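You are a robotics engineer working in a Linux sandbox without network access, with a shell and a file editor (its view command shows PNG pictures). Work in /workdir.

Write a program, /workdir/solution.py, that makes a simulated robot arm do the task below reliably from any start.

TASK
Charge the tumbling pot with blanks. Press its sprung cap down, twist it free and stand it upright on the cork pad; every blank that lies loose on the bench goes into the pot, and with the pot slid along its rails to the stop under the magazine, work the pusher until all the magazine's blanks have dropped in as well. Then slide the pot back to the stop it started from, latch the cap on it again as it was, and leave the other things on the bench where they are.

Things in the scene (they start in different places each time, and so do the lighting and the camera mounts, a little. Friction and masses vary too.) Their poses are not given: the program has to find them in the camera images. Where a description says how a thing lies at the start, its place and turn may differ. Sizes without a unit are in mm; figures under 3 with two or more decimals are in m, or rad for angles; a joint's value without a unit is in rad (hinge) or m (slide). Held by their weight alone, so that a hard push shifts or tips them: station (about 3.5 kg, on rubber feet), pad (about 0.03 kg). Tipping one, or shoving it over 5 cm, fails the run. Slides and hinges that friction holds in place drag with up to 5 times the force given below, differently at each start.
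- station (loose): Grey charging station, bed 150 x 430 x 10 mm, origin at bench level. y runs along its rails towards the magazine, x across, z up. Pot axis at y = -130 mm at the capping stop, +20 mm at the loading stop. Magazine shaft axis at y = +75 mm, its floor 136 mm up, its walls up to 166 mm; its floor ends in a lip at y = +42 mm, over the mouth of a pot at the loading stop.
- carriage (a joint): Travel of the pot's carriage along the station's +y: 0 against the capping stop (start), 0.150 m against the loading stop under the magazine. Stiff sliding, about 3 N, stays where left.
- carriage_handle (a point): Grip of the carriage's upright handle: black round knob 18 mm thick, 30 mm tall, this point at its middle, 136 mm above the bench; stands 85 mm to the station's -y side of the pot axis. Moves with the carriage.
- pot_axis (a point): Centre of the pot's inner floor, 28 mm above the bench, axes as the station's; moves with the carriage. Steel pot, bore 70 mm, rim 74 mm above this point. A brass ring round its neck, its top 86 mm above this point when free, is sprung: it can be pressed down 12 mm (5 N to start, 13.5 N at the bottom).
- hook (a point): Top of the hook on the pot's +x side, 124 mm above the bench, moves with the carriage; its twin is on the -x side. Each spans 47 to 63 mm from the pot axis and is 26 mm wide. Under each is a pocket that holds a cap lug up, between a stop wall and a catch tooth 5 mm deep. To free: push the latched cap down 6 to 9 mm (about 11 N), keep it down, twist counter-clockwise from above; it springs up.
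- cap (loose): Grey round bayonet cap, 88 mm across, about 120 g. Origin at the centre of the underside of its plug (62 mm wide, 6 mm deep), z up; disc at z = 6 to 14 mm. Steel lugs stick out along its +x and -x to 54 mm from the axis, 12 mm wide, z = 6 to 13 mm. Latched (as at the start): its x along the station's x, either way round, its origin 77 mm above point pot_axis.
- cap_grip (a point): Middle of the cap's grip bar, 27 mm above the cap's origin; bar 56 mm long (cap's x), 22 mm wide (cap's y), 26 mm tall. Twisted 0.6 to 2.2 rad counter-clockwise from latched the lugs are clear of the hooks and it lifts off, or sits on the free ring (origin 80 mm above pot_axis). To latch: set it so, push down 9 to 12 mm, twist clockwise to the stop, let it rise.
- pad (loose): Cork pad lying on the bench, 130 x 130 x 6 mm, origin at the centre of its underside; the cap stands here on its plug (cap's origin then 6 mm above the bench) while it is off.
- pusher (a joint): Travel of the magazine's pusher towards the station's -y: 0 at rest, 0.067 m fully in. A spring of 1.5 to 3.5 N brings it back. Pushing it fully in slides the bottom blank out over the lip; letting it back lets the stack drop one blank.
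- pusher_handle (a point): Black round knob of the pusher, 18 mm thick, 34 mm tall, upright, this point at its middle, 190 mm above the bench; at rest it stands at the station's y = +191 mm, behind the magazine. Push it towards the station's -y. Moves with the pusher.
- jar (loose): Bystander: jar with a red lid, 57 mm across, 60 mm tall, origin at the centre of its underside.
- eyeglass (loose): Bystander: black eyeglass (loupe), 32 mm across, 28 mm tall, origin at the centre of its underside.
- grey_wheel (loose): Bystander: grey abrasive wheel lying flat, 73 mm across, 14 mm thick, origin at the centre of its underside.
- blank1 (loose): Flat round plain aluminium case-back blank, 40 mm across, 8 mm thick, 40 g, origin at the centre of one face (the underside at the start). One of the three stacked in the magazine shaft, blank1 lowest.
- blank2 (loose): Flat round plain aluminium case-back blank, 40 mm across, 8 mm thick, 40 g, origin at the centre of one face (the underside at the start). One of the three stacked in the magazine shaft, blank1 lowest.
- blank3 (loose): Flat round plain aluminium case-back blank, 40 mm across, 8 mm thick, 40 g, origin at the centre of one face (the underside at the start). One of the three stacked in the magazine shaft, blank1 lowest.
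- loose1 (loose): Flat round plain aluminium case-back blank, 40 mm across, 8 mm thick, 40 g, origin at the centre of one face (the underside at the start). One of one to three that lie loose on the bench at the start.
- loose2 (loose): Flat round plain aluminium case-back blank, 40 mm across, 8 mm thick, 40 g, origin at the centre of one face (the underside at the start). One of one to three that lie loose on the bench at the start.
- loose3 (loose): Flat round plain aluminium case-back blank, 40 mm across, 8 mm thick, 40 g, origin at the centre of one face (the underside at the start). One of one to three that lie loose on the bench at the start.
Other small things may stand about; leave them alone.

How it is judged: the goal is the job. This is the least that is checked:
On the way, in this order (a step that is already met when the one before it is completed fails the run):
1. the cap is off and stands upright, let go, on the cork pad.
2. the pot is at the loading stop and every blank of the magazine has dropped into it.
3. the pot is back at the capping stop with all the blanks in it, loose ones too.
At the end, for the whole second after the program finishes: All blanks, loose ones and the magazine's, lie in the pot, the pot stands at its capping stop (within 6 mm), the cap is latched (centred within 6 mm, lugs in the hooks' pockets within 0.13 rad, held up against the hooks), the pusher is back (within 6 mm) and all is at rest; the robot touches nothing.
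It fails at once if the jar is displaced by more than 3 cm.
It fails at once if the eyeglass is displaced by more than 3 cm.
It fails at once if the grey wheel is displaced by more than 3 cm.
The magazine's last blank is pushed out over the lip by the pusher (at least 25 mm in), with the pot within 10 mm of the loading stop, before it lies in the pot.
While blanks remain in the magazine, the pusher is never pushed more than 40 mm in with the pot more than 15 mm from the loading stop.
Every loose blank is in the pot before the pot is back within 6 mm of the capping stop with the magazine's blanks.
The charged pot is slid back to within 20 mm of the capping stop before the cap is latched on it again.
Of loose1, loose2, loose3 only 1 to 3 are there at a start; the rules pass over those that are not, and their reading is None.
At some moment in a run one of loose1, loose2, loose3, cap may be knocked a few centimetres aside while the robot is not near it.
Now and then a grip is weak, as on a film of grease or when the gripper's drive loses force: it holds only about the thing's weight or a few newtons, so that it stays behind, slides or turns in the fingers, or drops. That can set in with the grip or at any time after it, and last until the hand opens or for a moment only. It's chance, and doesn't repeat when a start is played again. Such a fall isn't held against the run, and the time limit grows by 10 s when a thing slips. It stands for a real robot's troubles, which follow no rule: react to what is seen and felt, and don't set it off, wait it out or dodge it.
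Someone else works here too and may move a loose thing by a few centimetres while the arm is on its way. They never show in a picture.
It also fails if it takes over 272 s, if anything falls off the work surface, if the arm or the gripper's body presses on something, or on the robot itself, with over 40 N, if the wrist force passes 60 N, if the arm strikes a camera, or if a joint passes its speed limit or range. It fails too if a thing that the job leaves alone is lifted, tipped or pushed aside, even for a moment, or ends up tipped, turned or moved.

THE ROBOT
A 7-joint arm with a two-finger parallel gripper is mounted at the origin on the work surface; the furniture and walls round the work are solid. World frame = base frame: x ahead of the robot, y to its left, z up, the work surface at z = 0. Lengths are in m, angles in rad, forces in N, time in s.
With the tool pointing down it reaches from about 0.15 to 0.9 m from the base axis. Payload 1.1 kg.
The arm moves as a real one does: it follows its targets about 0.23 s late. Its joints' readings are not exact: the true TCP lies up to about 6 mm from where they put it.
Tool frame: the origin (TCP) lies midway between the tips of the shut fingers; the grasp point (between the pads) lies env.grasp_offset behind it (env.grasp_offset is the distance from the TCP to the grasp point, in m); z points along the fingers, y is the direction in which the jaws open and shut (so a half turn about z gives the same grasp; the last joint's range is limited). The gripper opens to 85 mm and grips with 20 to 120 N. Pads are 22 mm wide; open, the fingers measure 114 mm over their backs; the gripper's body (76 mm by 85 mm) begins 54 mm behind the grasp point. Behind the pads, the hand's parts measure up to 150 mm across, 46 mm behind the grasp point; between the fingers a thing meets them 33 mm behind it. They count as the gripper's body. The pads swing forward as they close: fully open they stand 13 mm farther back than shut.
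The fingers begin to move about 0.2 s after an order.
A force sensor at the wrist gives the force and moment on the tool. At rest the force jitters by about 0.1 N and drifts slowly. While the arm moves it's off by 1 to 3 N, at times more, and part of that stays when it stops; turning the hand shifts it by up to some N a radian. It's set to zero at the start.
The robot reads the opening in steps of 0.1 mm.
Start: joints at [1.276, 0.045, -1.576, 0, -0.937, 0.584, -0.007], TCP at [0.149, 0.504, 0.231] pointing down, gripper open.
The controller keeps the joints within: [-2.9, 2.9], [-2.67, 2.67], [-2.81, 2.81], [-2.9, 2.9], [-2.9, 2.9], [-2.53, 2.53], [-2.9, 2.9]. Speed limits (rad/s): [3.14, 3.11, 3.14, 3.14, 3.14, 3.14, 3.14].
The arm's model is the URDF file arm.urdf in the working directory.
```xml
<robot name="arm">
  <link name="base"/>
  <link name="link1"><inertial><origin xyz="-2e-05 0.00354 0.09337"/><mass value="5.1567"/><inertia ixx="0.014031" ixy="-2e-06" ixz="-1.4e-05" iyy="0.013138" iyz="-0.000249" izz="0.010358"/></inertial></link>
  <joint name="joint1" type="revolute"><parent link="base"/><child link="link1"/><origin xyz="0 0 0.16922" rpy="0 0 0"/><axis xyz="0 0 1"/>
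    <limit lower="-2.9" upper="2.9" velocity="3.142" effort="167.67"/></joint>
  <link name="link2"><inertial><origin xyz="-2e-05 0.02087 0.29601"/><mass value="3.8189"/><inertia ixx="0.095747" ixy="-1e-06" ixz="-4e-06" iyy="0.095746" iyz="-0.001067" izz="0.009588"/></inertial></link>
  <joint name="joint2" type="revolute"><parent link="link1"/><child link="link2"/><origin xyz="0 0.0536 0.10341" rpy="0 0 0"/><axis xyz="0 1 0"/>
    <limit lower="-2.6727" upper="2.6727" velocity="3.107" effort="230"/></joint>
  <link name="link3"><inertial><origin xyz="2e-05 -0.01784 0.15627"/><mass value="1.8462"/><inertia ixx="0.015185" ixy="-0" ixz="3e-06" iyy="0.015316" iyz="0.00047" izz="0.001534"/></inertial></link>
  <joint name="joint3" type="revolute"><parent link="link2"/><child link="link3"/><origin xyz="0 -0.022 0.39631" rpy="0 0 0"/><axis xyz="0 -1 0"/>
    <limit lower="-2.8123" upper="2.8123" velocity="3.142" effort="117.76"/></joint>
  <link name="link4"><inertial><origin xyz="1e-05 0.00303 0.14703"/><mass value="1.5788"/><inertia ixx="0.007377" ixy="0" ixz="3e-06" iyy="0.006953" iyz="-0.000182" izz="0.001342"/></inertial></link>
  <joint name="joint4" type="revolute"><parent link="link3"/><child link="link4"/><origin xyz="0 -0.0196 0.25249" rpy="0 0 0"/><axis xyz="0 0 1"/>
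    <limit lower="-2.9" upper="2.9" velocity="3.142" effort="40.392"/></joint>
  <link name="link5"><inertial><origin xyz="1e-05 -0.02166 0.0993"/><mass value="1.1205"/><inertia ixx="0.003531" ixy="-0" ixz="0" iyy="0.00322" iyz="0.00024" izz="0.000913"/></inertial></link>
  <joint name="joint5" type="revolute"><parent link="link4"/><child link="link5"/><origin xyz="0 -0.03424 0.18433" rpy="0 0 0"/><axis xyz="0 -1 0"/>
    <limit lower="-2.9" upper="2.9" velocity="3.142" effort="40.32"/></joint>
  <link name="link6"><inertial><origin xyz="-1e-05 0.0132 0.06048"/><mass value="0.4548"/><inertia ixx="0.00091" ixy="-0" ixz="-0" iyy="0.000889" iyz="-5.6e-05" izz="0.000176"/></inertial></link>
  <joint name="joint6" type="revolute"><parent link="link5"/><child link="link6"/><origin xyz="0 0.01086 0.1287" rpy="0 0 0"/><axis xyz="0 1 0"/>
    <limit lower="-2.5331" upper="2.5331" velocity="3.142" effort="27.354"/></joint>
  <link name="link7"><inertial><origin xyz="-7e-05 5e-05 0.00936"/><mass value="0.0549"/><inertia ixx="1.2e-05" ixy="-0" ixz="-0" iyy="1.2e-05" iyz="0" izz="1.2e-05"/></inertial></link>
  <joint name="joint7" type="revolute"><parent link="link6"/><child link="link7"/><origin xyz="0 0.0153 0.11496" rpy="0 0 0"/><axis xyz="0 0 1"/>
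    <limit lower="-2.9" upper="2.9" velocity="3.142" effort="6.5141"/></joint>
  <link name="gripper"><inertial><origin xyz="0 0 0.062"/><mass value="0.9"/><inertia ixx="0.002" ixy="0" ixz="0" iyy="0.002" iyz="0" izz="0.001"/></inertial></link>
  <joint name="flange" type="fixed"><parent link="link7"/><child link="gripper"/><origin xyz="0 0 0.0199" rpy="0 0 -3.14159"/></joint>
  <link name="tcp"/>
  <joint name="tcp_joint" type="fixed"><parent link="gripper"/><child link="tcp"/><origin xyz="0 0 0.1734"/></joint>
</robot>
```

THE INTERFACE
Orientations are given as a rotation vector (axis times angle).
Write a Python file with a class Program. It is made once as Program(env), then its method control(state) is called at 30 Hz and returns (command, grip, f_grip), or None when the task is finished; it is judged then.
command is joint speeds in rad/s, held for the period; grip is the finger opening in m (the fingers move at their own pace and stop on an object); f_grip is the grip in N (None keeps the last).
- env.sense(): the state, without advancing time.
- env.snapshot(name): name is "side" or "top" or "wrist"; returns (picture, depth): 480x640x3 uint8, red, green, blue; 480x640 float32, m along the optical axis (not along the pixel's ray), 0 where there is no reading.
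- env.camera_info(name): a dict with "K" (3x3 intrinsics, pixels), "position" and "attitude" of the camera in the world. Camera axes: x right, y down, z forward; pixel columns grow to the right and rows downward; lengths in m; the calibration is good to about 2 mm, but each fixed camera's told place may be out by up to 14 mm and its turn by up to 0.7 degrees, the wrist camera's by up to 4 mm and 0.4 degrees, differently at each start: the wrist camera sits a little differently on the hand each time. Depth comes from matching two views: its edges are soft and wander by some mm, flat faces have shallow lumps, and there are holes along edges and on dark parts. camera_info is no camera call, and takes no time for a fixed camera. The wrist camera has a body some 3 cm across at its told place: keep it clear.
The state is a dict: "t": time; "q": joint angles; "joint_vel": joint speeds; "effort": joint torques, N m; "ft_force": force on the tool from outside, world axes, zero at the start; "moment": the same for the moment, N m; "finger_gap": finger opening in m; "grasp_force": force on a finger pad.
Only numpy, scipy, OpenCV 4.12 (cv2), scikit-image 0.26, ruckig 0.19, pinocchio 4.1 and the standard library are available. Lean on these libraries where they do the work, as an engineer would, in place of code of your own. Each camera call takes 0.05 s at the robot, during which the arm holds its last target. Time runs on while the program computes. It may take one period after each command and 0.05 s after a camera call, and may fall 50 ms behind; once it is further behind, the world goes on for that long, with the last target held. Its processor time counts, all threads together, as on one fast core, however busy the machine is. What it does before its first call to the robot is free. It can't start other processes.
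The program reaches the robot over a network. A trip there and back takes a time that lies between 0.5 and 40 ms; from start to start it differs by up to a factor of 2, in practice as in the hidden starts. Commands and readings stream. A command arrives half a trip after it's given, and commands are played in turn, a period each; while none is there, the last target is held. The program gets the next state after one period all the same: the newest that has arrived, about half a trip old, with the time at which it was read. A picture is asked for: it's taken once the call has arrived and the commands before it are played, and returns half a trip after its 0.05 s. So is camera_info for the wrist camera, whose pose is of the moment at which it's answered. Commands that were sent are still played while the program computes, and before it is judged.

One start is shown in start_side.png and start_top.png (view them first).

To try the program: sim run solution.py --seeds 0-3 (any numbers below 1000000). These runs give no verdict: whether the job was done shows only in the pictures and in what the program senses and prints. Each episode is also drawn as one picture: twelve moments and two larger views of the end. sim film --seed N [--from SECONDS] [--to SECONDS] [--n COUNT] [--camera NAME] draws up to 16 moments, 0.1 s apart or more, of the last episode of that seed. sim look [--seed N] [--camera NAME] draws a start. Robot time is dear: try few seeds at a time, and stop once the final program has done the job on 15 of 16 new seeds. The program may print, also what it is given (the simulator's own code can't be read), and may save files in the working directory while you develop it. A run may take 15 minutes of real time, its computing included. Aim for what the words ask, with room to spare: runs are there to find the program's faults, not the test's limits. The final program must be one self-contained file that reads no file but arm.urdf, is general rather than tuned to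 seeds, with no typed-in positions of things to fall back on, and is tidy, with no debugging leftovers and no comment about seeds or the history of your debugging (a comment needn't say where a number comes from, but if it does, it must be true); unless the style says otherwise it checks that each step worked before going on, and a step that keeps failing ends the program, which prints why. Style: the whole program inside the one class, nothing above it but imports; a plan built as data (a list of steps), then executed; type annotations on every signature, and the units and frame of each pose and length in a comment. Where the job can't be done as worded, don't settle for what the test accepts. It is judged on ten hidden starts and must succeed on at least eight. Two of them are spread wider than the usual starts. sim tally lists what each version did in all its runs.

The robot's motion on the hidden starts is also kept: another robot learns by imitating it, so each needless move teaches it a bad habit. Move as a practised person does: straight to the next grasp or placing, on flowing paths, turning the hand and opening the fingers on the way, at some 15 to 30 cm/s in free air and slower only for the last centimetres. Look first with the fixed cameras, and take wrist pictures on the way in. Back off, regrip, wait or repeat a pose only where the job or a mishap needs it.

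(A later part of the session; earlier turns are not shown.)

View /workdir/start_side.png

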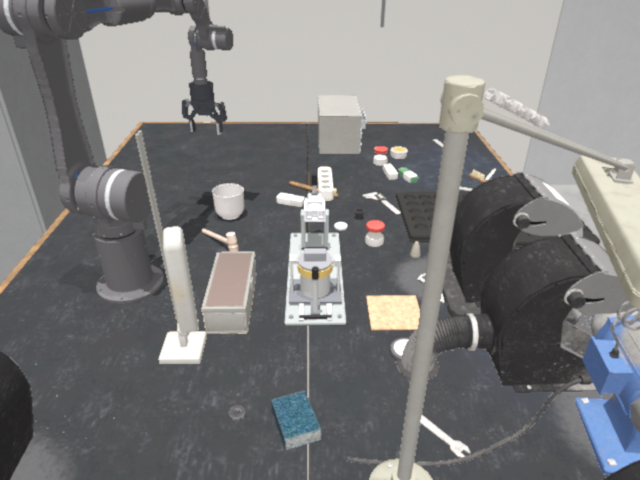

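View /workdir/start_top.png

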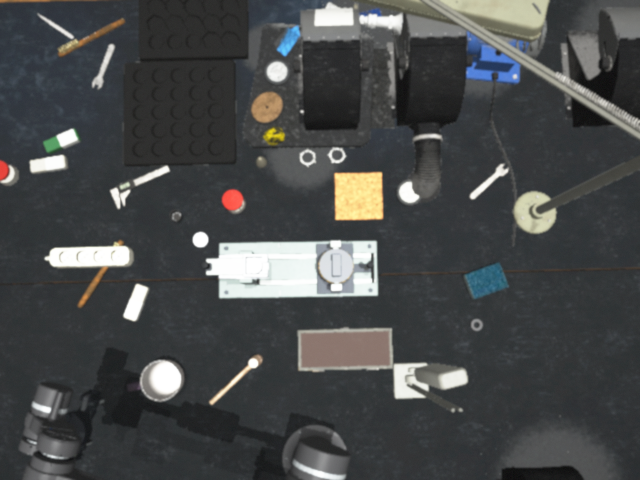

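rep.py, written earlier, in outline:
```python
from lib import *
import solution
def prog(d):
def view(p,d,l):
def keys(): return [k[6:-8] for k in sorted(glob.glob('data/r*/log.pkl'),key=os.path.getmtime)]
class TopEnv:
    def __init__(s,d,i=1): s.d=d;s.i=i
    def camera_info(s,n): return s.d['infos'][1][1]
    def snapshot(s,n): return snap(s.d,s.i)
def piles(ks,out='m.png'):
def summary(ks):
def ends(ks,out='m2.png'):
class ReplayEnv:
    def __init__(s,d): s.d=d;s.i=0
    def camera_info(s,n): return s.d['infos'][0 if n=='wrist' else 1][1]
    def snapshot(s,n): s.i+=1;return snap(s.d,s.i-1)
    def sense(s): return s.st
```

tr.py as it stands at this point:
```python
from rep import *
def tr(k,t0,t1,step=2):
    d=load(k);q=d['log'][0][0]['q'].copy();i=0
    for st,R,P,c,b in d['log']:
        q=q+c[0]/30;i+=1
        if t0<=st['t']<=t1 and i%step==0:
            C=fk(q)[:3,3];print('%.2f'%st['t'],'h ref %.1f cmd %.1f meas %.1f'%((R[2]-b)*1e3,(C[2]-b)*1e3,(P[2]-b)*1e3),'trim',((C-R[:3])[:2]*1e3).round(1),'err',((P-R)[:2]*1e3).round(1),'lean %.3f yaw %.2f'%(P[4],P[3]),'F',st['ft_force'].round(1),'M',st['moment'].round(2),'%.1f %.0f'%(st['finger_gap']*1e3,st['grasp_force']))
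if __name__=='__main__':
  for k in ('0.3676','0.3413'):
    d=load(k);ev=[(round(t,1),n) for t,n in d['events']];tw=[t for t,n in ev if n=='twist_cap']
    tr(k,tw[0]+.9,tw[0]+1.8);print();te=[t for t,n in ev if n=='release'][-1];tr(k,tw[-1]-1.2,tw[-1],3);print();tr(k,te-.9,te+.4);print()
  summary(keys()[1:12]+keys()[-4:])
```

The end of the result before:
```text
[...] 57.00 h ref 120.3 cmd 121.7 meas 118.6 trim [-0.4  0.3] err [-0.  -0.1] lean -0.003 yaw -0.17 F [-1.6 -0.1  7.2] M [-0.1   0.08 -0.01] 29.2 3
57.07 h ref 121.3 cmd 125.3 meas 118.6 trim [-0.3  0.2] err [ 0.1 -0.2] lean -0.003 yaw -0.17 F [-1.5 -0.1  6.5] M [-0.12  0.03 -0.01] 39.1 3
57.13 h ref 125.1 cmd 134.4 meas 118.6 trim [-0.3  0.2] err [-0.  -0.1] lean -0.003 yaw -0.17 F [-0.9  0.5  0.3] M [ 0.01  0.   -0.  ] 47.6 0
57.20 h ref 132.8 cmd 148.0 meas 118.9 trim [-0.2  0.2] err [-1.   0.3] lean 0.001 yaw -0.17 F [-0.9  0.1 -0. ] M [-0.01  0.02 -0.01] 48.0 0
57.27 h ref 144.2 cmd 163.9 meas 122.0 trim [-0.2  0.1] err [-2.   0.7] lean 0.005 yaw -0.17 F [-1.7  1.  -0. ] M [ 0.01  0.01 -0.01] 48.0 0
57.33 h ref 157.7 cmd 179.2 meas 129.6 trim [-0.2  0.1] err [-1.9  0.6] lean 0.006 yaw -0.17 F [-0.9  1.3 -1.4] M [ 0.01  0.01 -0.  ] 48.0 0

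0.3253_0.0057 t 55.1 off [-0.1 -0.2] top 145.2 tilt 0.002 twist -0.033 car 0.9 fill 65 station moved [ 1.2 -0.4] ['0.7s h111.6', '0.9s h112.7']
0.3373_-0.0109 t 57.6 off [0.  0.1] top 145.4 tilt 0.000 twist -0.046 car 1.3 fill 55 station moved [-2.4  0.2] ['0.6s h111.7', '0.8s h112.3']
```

```bash
cd /workdir && python3 -c "
from rep import *
piles(keys()[-4:])
"; cat solution.py devtail.py hook3.py > dev.py; echo "SHIFT=-0.004" >> dev.py; sim run dev.py --seeds 3,4 | tee -a runs.txt; python3 -c "
from tr import *
for k in keys()[-2:]:
    d=load(k);t=[t for t,n in d['events'] if n=='raise_cap'][0];tr(k,t+.2,t+1.6);looks(d,3,30);print()
"
```

View /workdir/m.png

```text
seed 3: ran (14.69 s, 0.06 s of it while the program computed)
  peaks (forces smoothed over 0.04 s; joint_speed as a share of its limit): {'wrist_N': 27.21, 'joint_speed': 0.42}; upsets: ['pad was moved 25 mm at 3.4 s']
  printed:
    key 0.3714_-0.0146
    mount [ 0.0768  0.0096 -0.1393] blanks 3
    At 6.8 s, trying to stand the cap on the pad: the cap has caught under a hook.
    Done: the pot is charged and capped.
seed 4: ran (14.92 s, 0.05 s of it while the program computed)
  peaks (forces smoothed over 0.04 s; joint_speed as a share of its limit): {'wrist_N': 28.7, 'joint_speed': 0.42}
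  printed:
    key 0.3676_-0.0063
    mount [ 0.0762  0.0097 -0.1435] blanks 3
    At 7.0 s, trying to stand the cap on the pad: the hand is being held down.
    Done: the pot is charged and capped.
seed 3 drawn, picture: /workdir/pics/film_30_3.png
seed 4 drawn, picture: /workdir/pics/film_30_4.png
2 run
6.48 h ref 118.1 cmd 123.4 meas 112.6 trim [-1.8  0.7] err [ 0.9 -0.4] lean -0.003 yaw 1.02 F [5.5 1.4 9.6] M [ 0.39 -0.74 -0.1 ] 20.9 64
6.55 h ref 120.7 cmd 126.1 meas 114.1 trim [-1.5  0.6] err [ 0.9 -0.4] lean -0.003 yaw 1.02 F [5.  1.5 8.3] M [ 0.36 -0.71 -0.06] 20.9 63
6.62 h ref 123.4 cmd 128.7 meas 116.2 trim [-1.2  0.5] err [ 0.9 -0.4] lean -0.002 yaw 1.02 F [4.8 1.5 7.8] M [ 0.26 -0.57 -0.05] 20.9 63
6.68 h ref 126.1 cmd 131.4 meas 118.5 trim [-1.   0.5] err [ 0.6 -0.4] lean -0.002 yaw 1.02 F [ 1.9 -0.   6.1] M [-0.09 -0.26 -0.01] 20.9 63
6.75 h ref 128.7 cmd 134.1 meas 120.5 trim [-0.8  0.4] err [ 0.5 -0.3] lean -0.002 yaw 1.02 F [ 3.6 -0.6 -5.6] M [-0.23 -0.87  0.01] 20.9 61
6.82 h ref 123.1 cmd 124.3 meas 121.3 trim [-0.7  0.3] err [ 0.2 -0.2] lean -0.001 yaw 1.02 F [  5.7  -2.6 -21.7] M [-0.45 -1.96  0.07] 20.9 60
6.88 h ref 123.1 cmd 124.2 meas 121.4 trim [-0.6  0.3] err [-2.4  0.6] lean 0.000 yaw 1.02 F [  1.7  -0.4 -25.7] M [-0.18 -1.41 -0.05] 20.9 60
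6.95 h ref 123.1 cmd 124.0 meas 121.3 trim [-0.5  0.2] err [-4.1  1.1] lean 0.002 yaw 1.02 F [  0.1  -0.1 -24.1] M [-0.29 -1.24 -0.09] 20.9 60
7.02 h ref 123.1 cmd 123.9 meas 122.0 trim [-0.4  0.2] err [-4.1  1.1] lean 0.002 yaw 1.02 F [-1.  -0.8  0.7] M [-0.03  0.09 -0.01] 24.5 0
7.08 h ref 123.4 cmd 125.5 meas 124.4 trim [-0.4  0.2] err [-2.   0.5] lean 0.001 yaw 1.02 F [ 0.4 -0.4 -0.3] M [-0.03  0.   -0.01] 34.2 0
7.15 h ref 125.6 cmd 131.7 meas 125.8 trim [-0.3  0.2] err [-0.6  0. ] lean 0.000 yaw 1.02 F [ 0.8 -0.3 -0.9] M [-0.02 -0.02  0.  ] 44.1 0
7.22 h ref 131.3 cmd 142.7 meas 126.3 trim [-0.3  0.1] err [-0.3 -0.1] lean -0.000 yaw 1.02 F [ 0.1 -0.4 -1.2] M [-0.01  0.01 -0.  ] 47.9 0
7.28 h ref 139.7 cmd 154.0 meas 128.0 trim [-0.2  0.1] err [ 0.6 -0.4] lean -0.001 yaw 1.02 F [ 0.6 -0.9 -1.2] M [-0.01 -0.    0.  ] 48.0 0
7.35 h ref 149.1 cmd 163.4 meas 132.6 trim [-0.2  0.1] err [ 0.4 -0.3] lean -0.000 yaw 1.02 F [-0.5 -0.2 -1.1] M [-0.    0.01 -0.02] 48.0 0
7.42 h ref 157.6 cmd 169.1 meas 140.0 trim [-0.2  0.1] err [ 0.3 -0.3] lean -0.000 yaw 1.02 F [-0.2  0.1 -1.5] M [ 0.    0.01 -0.02] 48.0 0
7.48 h ref 163.4 cmd 169.4 meas 148.9 trim [-0.1  0.1] err [ 0.8 -0.4] lean -0.001 yaw 1.02 F [ 0.7  0.2 -0.3] M [-0.    0.02 -0.01] 48.0 0
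7.55 h ref 165.7 cmd 167.4 meas 157.3 trim [-0.1  0.1] err [ 1.5 -0.6] lean -0.001 yaw 1.02 F [ 0.5 -0.6 -1. ] M [-0.02  0.01  0.  ] 48.0 0
7.62 h ref 166.0 cmd 166.2 meas 163.3 trim [-0.1  0. ] err [ 1.8 -0.8] lean -0.001 yaw 1.02 F [-0.1 -0.2 -0. ] M [-0.02 -0.   -0.01] 48.0 0
7.68 h ref 166.3 cmd 166.1 meas 167.0 trim [-0.4  0.1] err [ 0.7 -0.4] lean -0.001 yaw 1.02 F [-0.3 -0.2  0.3] M [-0.01  0.    0.01] 48.0 0
  3.1 #4 None [ 0.439 -0.07   0.231] fill 0.000 bench -0.0050 yaw 0.0179 car -0.0010 nb 3 cpu 0.057 mag[0.4782 0.0552] pot[ 0.4818 -0.1482] cap[ 0.4819 -0.149 ]h0.1455 y0.01 t0.01 pad[ 0.6852 -0.0612]
  3.5 #5 None [ 0.474 -0.142  0.186] fill 0.000 bench -0.0052 yaw 0.0179 car 0.0011 nb 3 cpu 0.053 pot[ 0.4821 -0.1489] cap[ 0.482  -0.1488]h0.1454 y0.03 t0.00 pad[ 0.6852 -0.0612] b0[ 0.5723 -0.3912]h0.0081
  7.7 #6 None [ 0.48  -0.15   0.161] fill 0.000 bench -0.0055 yaw 0.0179 car 0.0020 nb 3 cpu 0.037 cap[ 0.4732 -0.1491]h0.1447 y1.00 t0.00 pad[ 0.6715 -0.0589]
  7.8 #7 None [ 0.479 -0.15   0.162] fill 0.000 bench -0.0055 yaw 0.0179 car 0.0017 nb 3 cpu 0.050 cap[ 0.4734 -0.1486]h0.1447 y1.01 t0.00 pad[ 0.6715 -0.0589]
 10.8 #8 cap [ 0.52  -0.13   0.155] fill 0.000 bench -0.0057 yaw 0.0179 car 0.0017 nb 3 cpu 0.045 pad[ 0.6715 -0.0589]
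 11.3 #9 cap [ 0.625 -0.082  0.145] fill 0.000 bench -0.0059 yaw 0.0179 car 0.0017 nb 3 cpu 0.053 pad[ 0.6754 -0.0377]
 11.7 #10 cap [ 0.67  -0.052  0.086] fill 0.000 bench -0.0064 yaw 0.0179 car 0.0017 nb 3 cpu 0.037 pad[ 0.6752 -0.0364]
 13.1 #11 None [ 0.677 -0.036  0.07 ] fill 0.000 bench -0.0064 yaw 0.0179 car 0.0017 nb 3 cpu 0.056 cap[ 0.6751 -0.0362]h0.0460 y1.02 t0.00 pad[ 0.6743 -0.0362]

6.52 h ref 116.5 cmd 121.2 meas 111.3 trim [-2.2  0.7] err [ 0.3 -0.1] lean -0.004 yaw 0.87 F [ 4.1  0.4 10.8] M [ 0.14 -0.53 -0.1 ] 21.6 30
6.58 h ref 119.2 cmd 123.9 meas 112.0 trim [-1.7  0.5] err [ 0.3 -0.1] lean -0.004 yaw 0.87 F [3.6 0.3 9.7] M [ 0.1  -0.52 -0.1 ] 21.6 29
6.65 h ref 121.8 cmd 126.5 meas 113.9 trim [-1.4  0.4] err [ 0.3 -0.1] lean -0.004 yaw 0.87 F [ 3.4 -0.3  9. ] M [ 0.06 -0.44 -0.1 ] 21.6 29
6.72 h ref 124.5 cmd 129.2 meas 116.2 trim [-1.1  0.3] err [ 0.3 -0.1] lean -0.003 yaw 0.87 F [2.7 0.1 7.1] M [ 0.01 -0.38 -0.06] 21.6 28
6.78 h ref 127.2 cmd 131.9 meas 118.4 trim [-0.9  0.3] err [ 0.2 -0.1] lean -0.003 yaw 0.87 F [1.9 0.1 5.4] M [-0.04 -0.3  -0.02] 21.6 27
6.85 h ref 129.8 cmd 134.5 meas 120.3 trim [-0.7  0.2] err [-0.1 -0.1] lean -0.002 yaw 0.87 F [ 2.9 -1.2 -2.1] M [-0.45 -0.58  0.04] 21.6 22
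6.92 h ref 132.8 cmd 138.9 meas 122.5 trim [-0.6  0.2] err [-0.4 -0. ] lean -0.001 yaw 0.87 F [  4.1  -2.9 -15.8] M [-0.86 -1.36  0.1 ] 20.7 62
6.98 h ref 125.3 cmd 125.9 meas 123.7 trim [-0.5  0.2] err [-1.6  0.5] lean 0.000 yaw 0.87 F [  6.4   2.  -27. ] M [ 0.05 -2.01 -0.12] 20.7 61
7.05 h ref 125.3 cmd 125.8 meas 125.4 trim [-0.4  0.1] err [-4.2  1.1] lean 0.003 yaw 0.87 F [  0.1   1.1 -20.9] M [-0.11 -0.93 -0.07] 20.7 62
7.12 h ref 125.3 cmd 125.7 meas 125.7 trim [-0.4  0.1] err [-4.6  1.2] lean 0.004 yaw 0.87 F [  0.6   0.6 -23.1] M [-0.19 -1.06 -0.05] 20.7 62
7.18 h ref 125.3 cmd 125.6 meas 125.9 trim [-0.3  0.1] err [-4.6  1.2] lean 0.004 yaw 0.87 F [-2.9  1.  -3.1] M [0.12 0.5  0.01] 23.2 1
7.25 h ref 125.6 cmd 127.3 meas 127.7 trim [-0.3  0.1] err [-2.7  0.7] lean 0.003 yaw 0.87 F [0.3 0.5 0. ] M [ 0.01 -0.02 -0.01] 32.8 0
7.32 h ref 127.8 cmd 133.6 meas 128.9 trim [-0.2  0.1] err [-1.   0.2] lean 0.001 yaw 0.87 F [1.  0.4 1. ] M [ 0.02 -0.02  0.01] 42.8 0
7.38 h ref 133.4 cmd 144.4 meas 129.1 trim [-0.2  0.1] err [-0.3  0. ] lean 0.000 yaw 0.87 F [ 0.4  0.6 -0.3] M [ 0.02 -0.02 -0.  ] 47.9 0
7.45 h ref 141.6 cmd 155.2 meas 130.1 trim [-0.2  0.1] err [ 0.4 -0.2] lean -0.001 yaw 0.87 F [-0.4  0.7 -0.9] M [0.02 0.01 0.  ] 48.0 0
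7.52 h ref 150.6 cmd 164.0 meas 134.0 trim [-0.1  0. ] err [ 2.  -0.6] lean -0.003 yaw 0.87 F [-0.3  0.  -0.7] M [ 0.01 -0.03  0.  ] 48.0 0
7.58 h ref 158.6 cmd 169.0 meas 140.9 trim [-0.1  0. ] err [ 1.6 -0.5] lean -0.002 yaw 0.87 F [-0.5  0.3 -0.5] M [ 0.03  0.01 -0.  ] 48.0 0
7.65 h ref 163.7 cmd 168.6 meas 149.3 trim [-0.1  0. ] err [ 1.7 -0.5] lean -0.002 yaw 0.87 F [0.1 2.1 0.5] M [ 0.01  0.01 -0.01] 48.0 0
7.72 h ref 165.5 cmd 166.6 meas 157.4 trim [-0.1  0. ] err [ 2.1 -0.6] lean -0.003 yaw 0.87 F [0.6 0.4 1.1] M [ 0.02 -0.01  0.02] 48.0 0
7.78 h ref 165.7 cmd 165.7 meas 163.1 trim [-0.1  0. ] err [ 2.3 -0.7] lean -0.003 yaw 0.87 F [0.8 0.1 0.8] M [ 0.03 -0.04  0.  ] 48.0 0
7.85 h ref 166.0 cmd 165.7 meas 166.6 trim [-0.4  0. ] err [ 0.9 -0.3] lean -0.001 yaw 0.87 F [0.9 0.5 0.5] M [ 0.03 -0.01  0.  ] 48.0 0
  3.4 #5 None [ 0.469 -0.116  0.182] fill 0.000 bench -0.0043 yaw -0.1269 car 0.0009 nb 3 cpu 0.052 pot[ 0.4762 -0.1225] cap[ 0.4757 -0.1225]h0.1448 y3.01 t0.01 pad[ 0.6797 -0.1129] b0[ 0.6101 -0.2518]h0.0079
  7.9 #6 None [ 0.474 -0.123  0.162] fill 0.000 bench -0.0048 yaw -0.1269 car 0.0020 nb 3 cpu 0.035 cap[ 0.466  -0.1214]h0.1478 y0.86 t0.00 pad[ 0.68   -0.1129] b0[ 0.609  -0.2519]h0.0080
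  8.0 #7 None [ 0.474 -0.122  0.162] fill 0.000 bench -0.0047 yaw -0.1269 car 0.0026 nb 3 cpu 0.036 cap[ 0.4662 -0.1216]h0.1478 y0.86 t0.00 pad[ 0.6802 -0.1129] b0[ 0.61   -0.2524]h0.0080
 11.1 #8 cap [ 0.505 -0.121  0.156] fill 0.000 bench -0.0049 yaw -0.1269 car 0.0024 nb 3 cpu 0.050 pot[ 0.471  -0.1221] pad[ 0.6809 -0.1129] b0[ 0.6097 -0.2521]h0.0080
 11.6 #9 cap [ 0.628 -0.117  0.147] fill 0.000 bench -0.0050 yaw -0.1269 car 0.0024 nb 3 cpu 0.035 pad[ 0.6823 -0.1118]
 12.0 #10 cap [ 0.679 -0.113  0.087] fill 0.000 bench -0.0052 yaw -0.1269 car 0.0024 nb 3 cpu 0.049 pad[ 0.6827 -0.1114]
 13.3 #11 None [ 0.684 -0.112  0.07 ] fill 0.000 bench -0.0059 yaw -0.1269 car 0.0024 nb 3 cpu 0.051 cap[ 0.6826 -0.1121]h0.0458 y0.85 t0.00 pad[ 0.6828 -0.1114]
```

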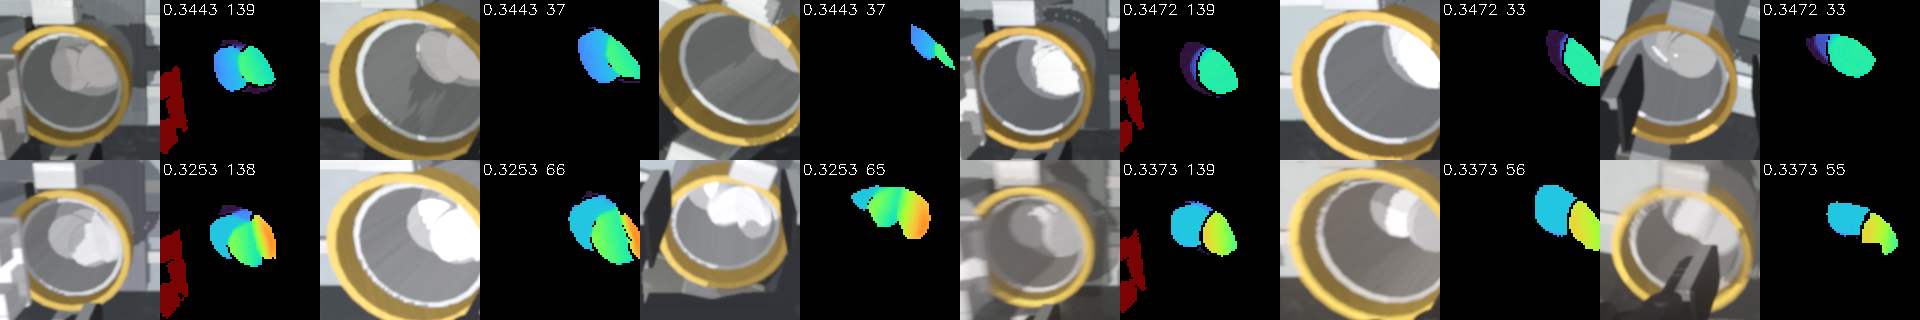

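```bash
cd /workdir && cat > hk.py <<'E'
from rep import *
E=[]
for k in keys()[-10:]:
    d=load(k);p=prog(d)
    for l in d['looks']:
        P=l['things']['pot'];p.pot=p.Thing(P['place'],.114)
        if np.linalg.norm(l['tool'][:2,3]-P['place'])>.15: continue
        v=view(p,d,l)
        hooks=[p.extent(x,p.yaw) for x in p.patches_at(v,.124,P['place'],.11)]
        hooks=[(m,s) for m,s in hooks if abs(s-(.015,.025)).max()<.005]
        o=[]
        for m,s in hooks:
            e=p.turned(p.unbiased(v,m,.124)-P['place'],-p.yaw);e[0]-=np.sign(e[0])*.055;o.append((e*1e3).round(1))
            if P['seen']==l['t']: E.append(e*1e3)
        if P['seen']!=l['t']: print(k[:6],'%.1f'%l['t'],l['held'],o)
E=np.array(E);print(len(E),E.mean(0),E.std(0),abs(E).max(0))
E
python3 hk.py
```

```text
0.3536 7.6 cap []
0.3536 19.0 blank [array([0.4, 0.8])]
0.3629 7.5 cap []
0.3629 20.6 None []
0.3629 27.5 blank []
0.3652 7.7 cap []
0.3652 10.8 None [array([-1.5,  0.4])]
0.3652 11.2 None []
0.3652 20.8 None []
0.3652 21.2 None []
0.3652 23.1 blank [array([-0.8,  1.1])]
0.3652 47.6 blank []
0.3652 69.4 None [array([-2.2, -0.1])]
0.3652 71.8 cap []
0.3476 7.6 cap []
0.3476 17.4 blank []
0.3443 16.1 blank [array([ 1.4, -1.6])]
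0.3472 8.0 None []
0.3472 9.3 None [array([ 0.4, -0.5])]
0.3472 12.4 cap []
0.3472 45.2 cap []
0.3253 7.9 cap []
0.3253 50.4 cap []
0.3373 7.7 cap []
0.3373 53.0 cap []
0.3714 7.7 None [array([ 0.3, -0.1])]
0.3714 7.8 None [array([ 0.3, -0.8])]
0.3714 10.8 cap []
0.3676 7.9 None [array([-3.2, -2.2])]
0.3676 8.0 None [array([-2.8, -2.4])]
240 [-0.4177  0.0373] [0.6322 0.5816] [2.7097 2.4098]
```

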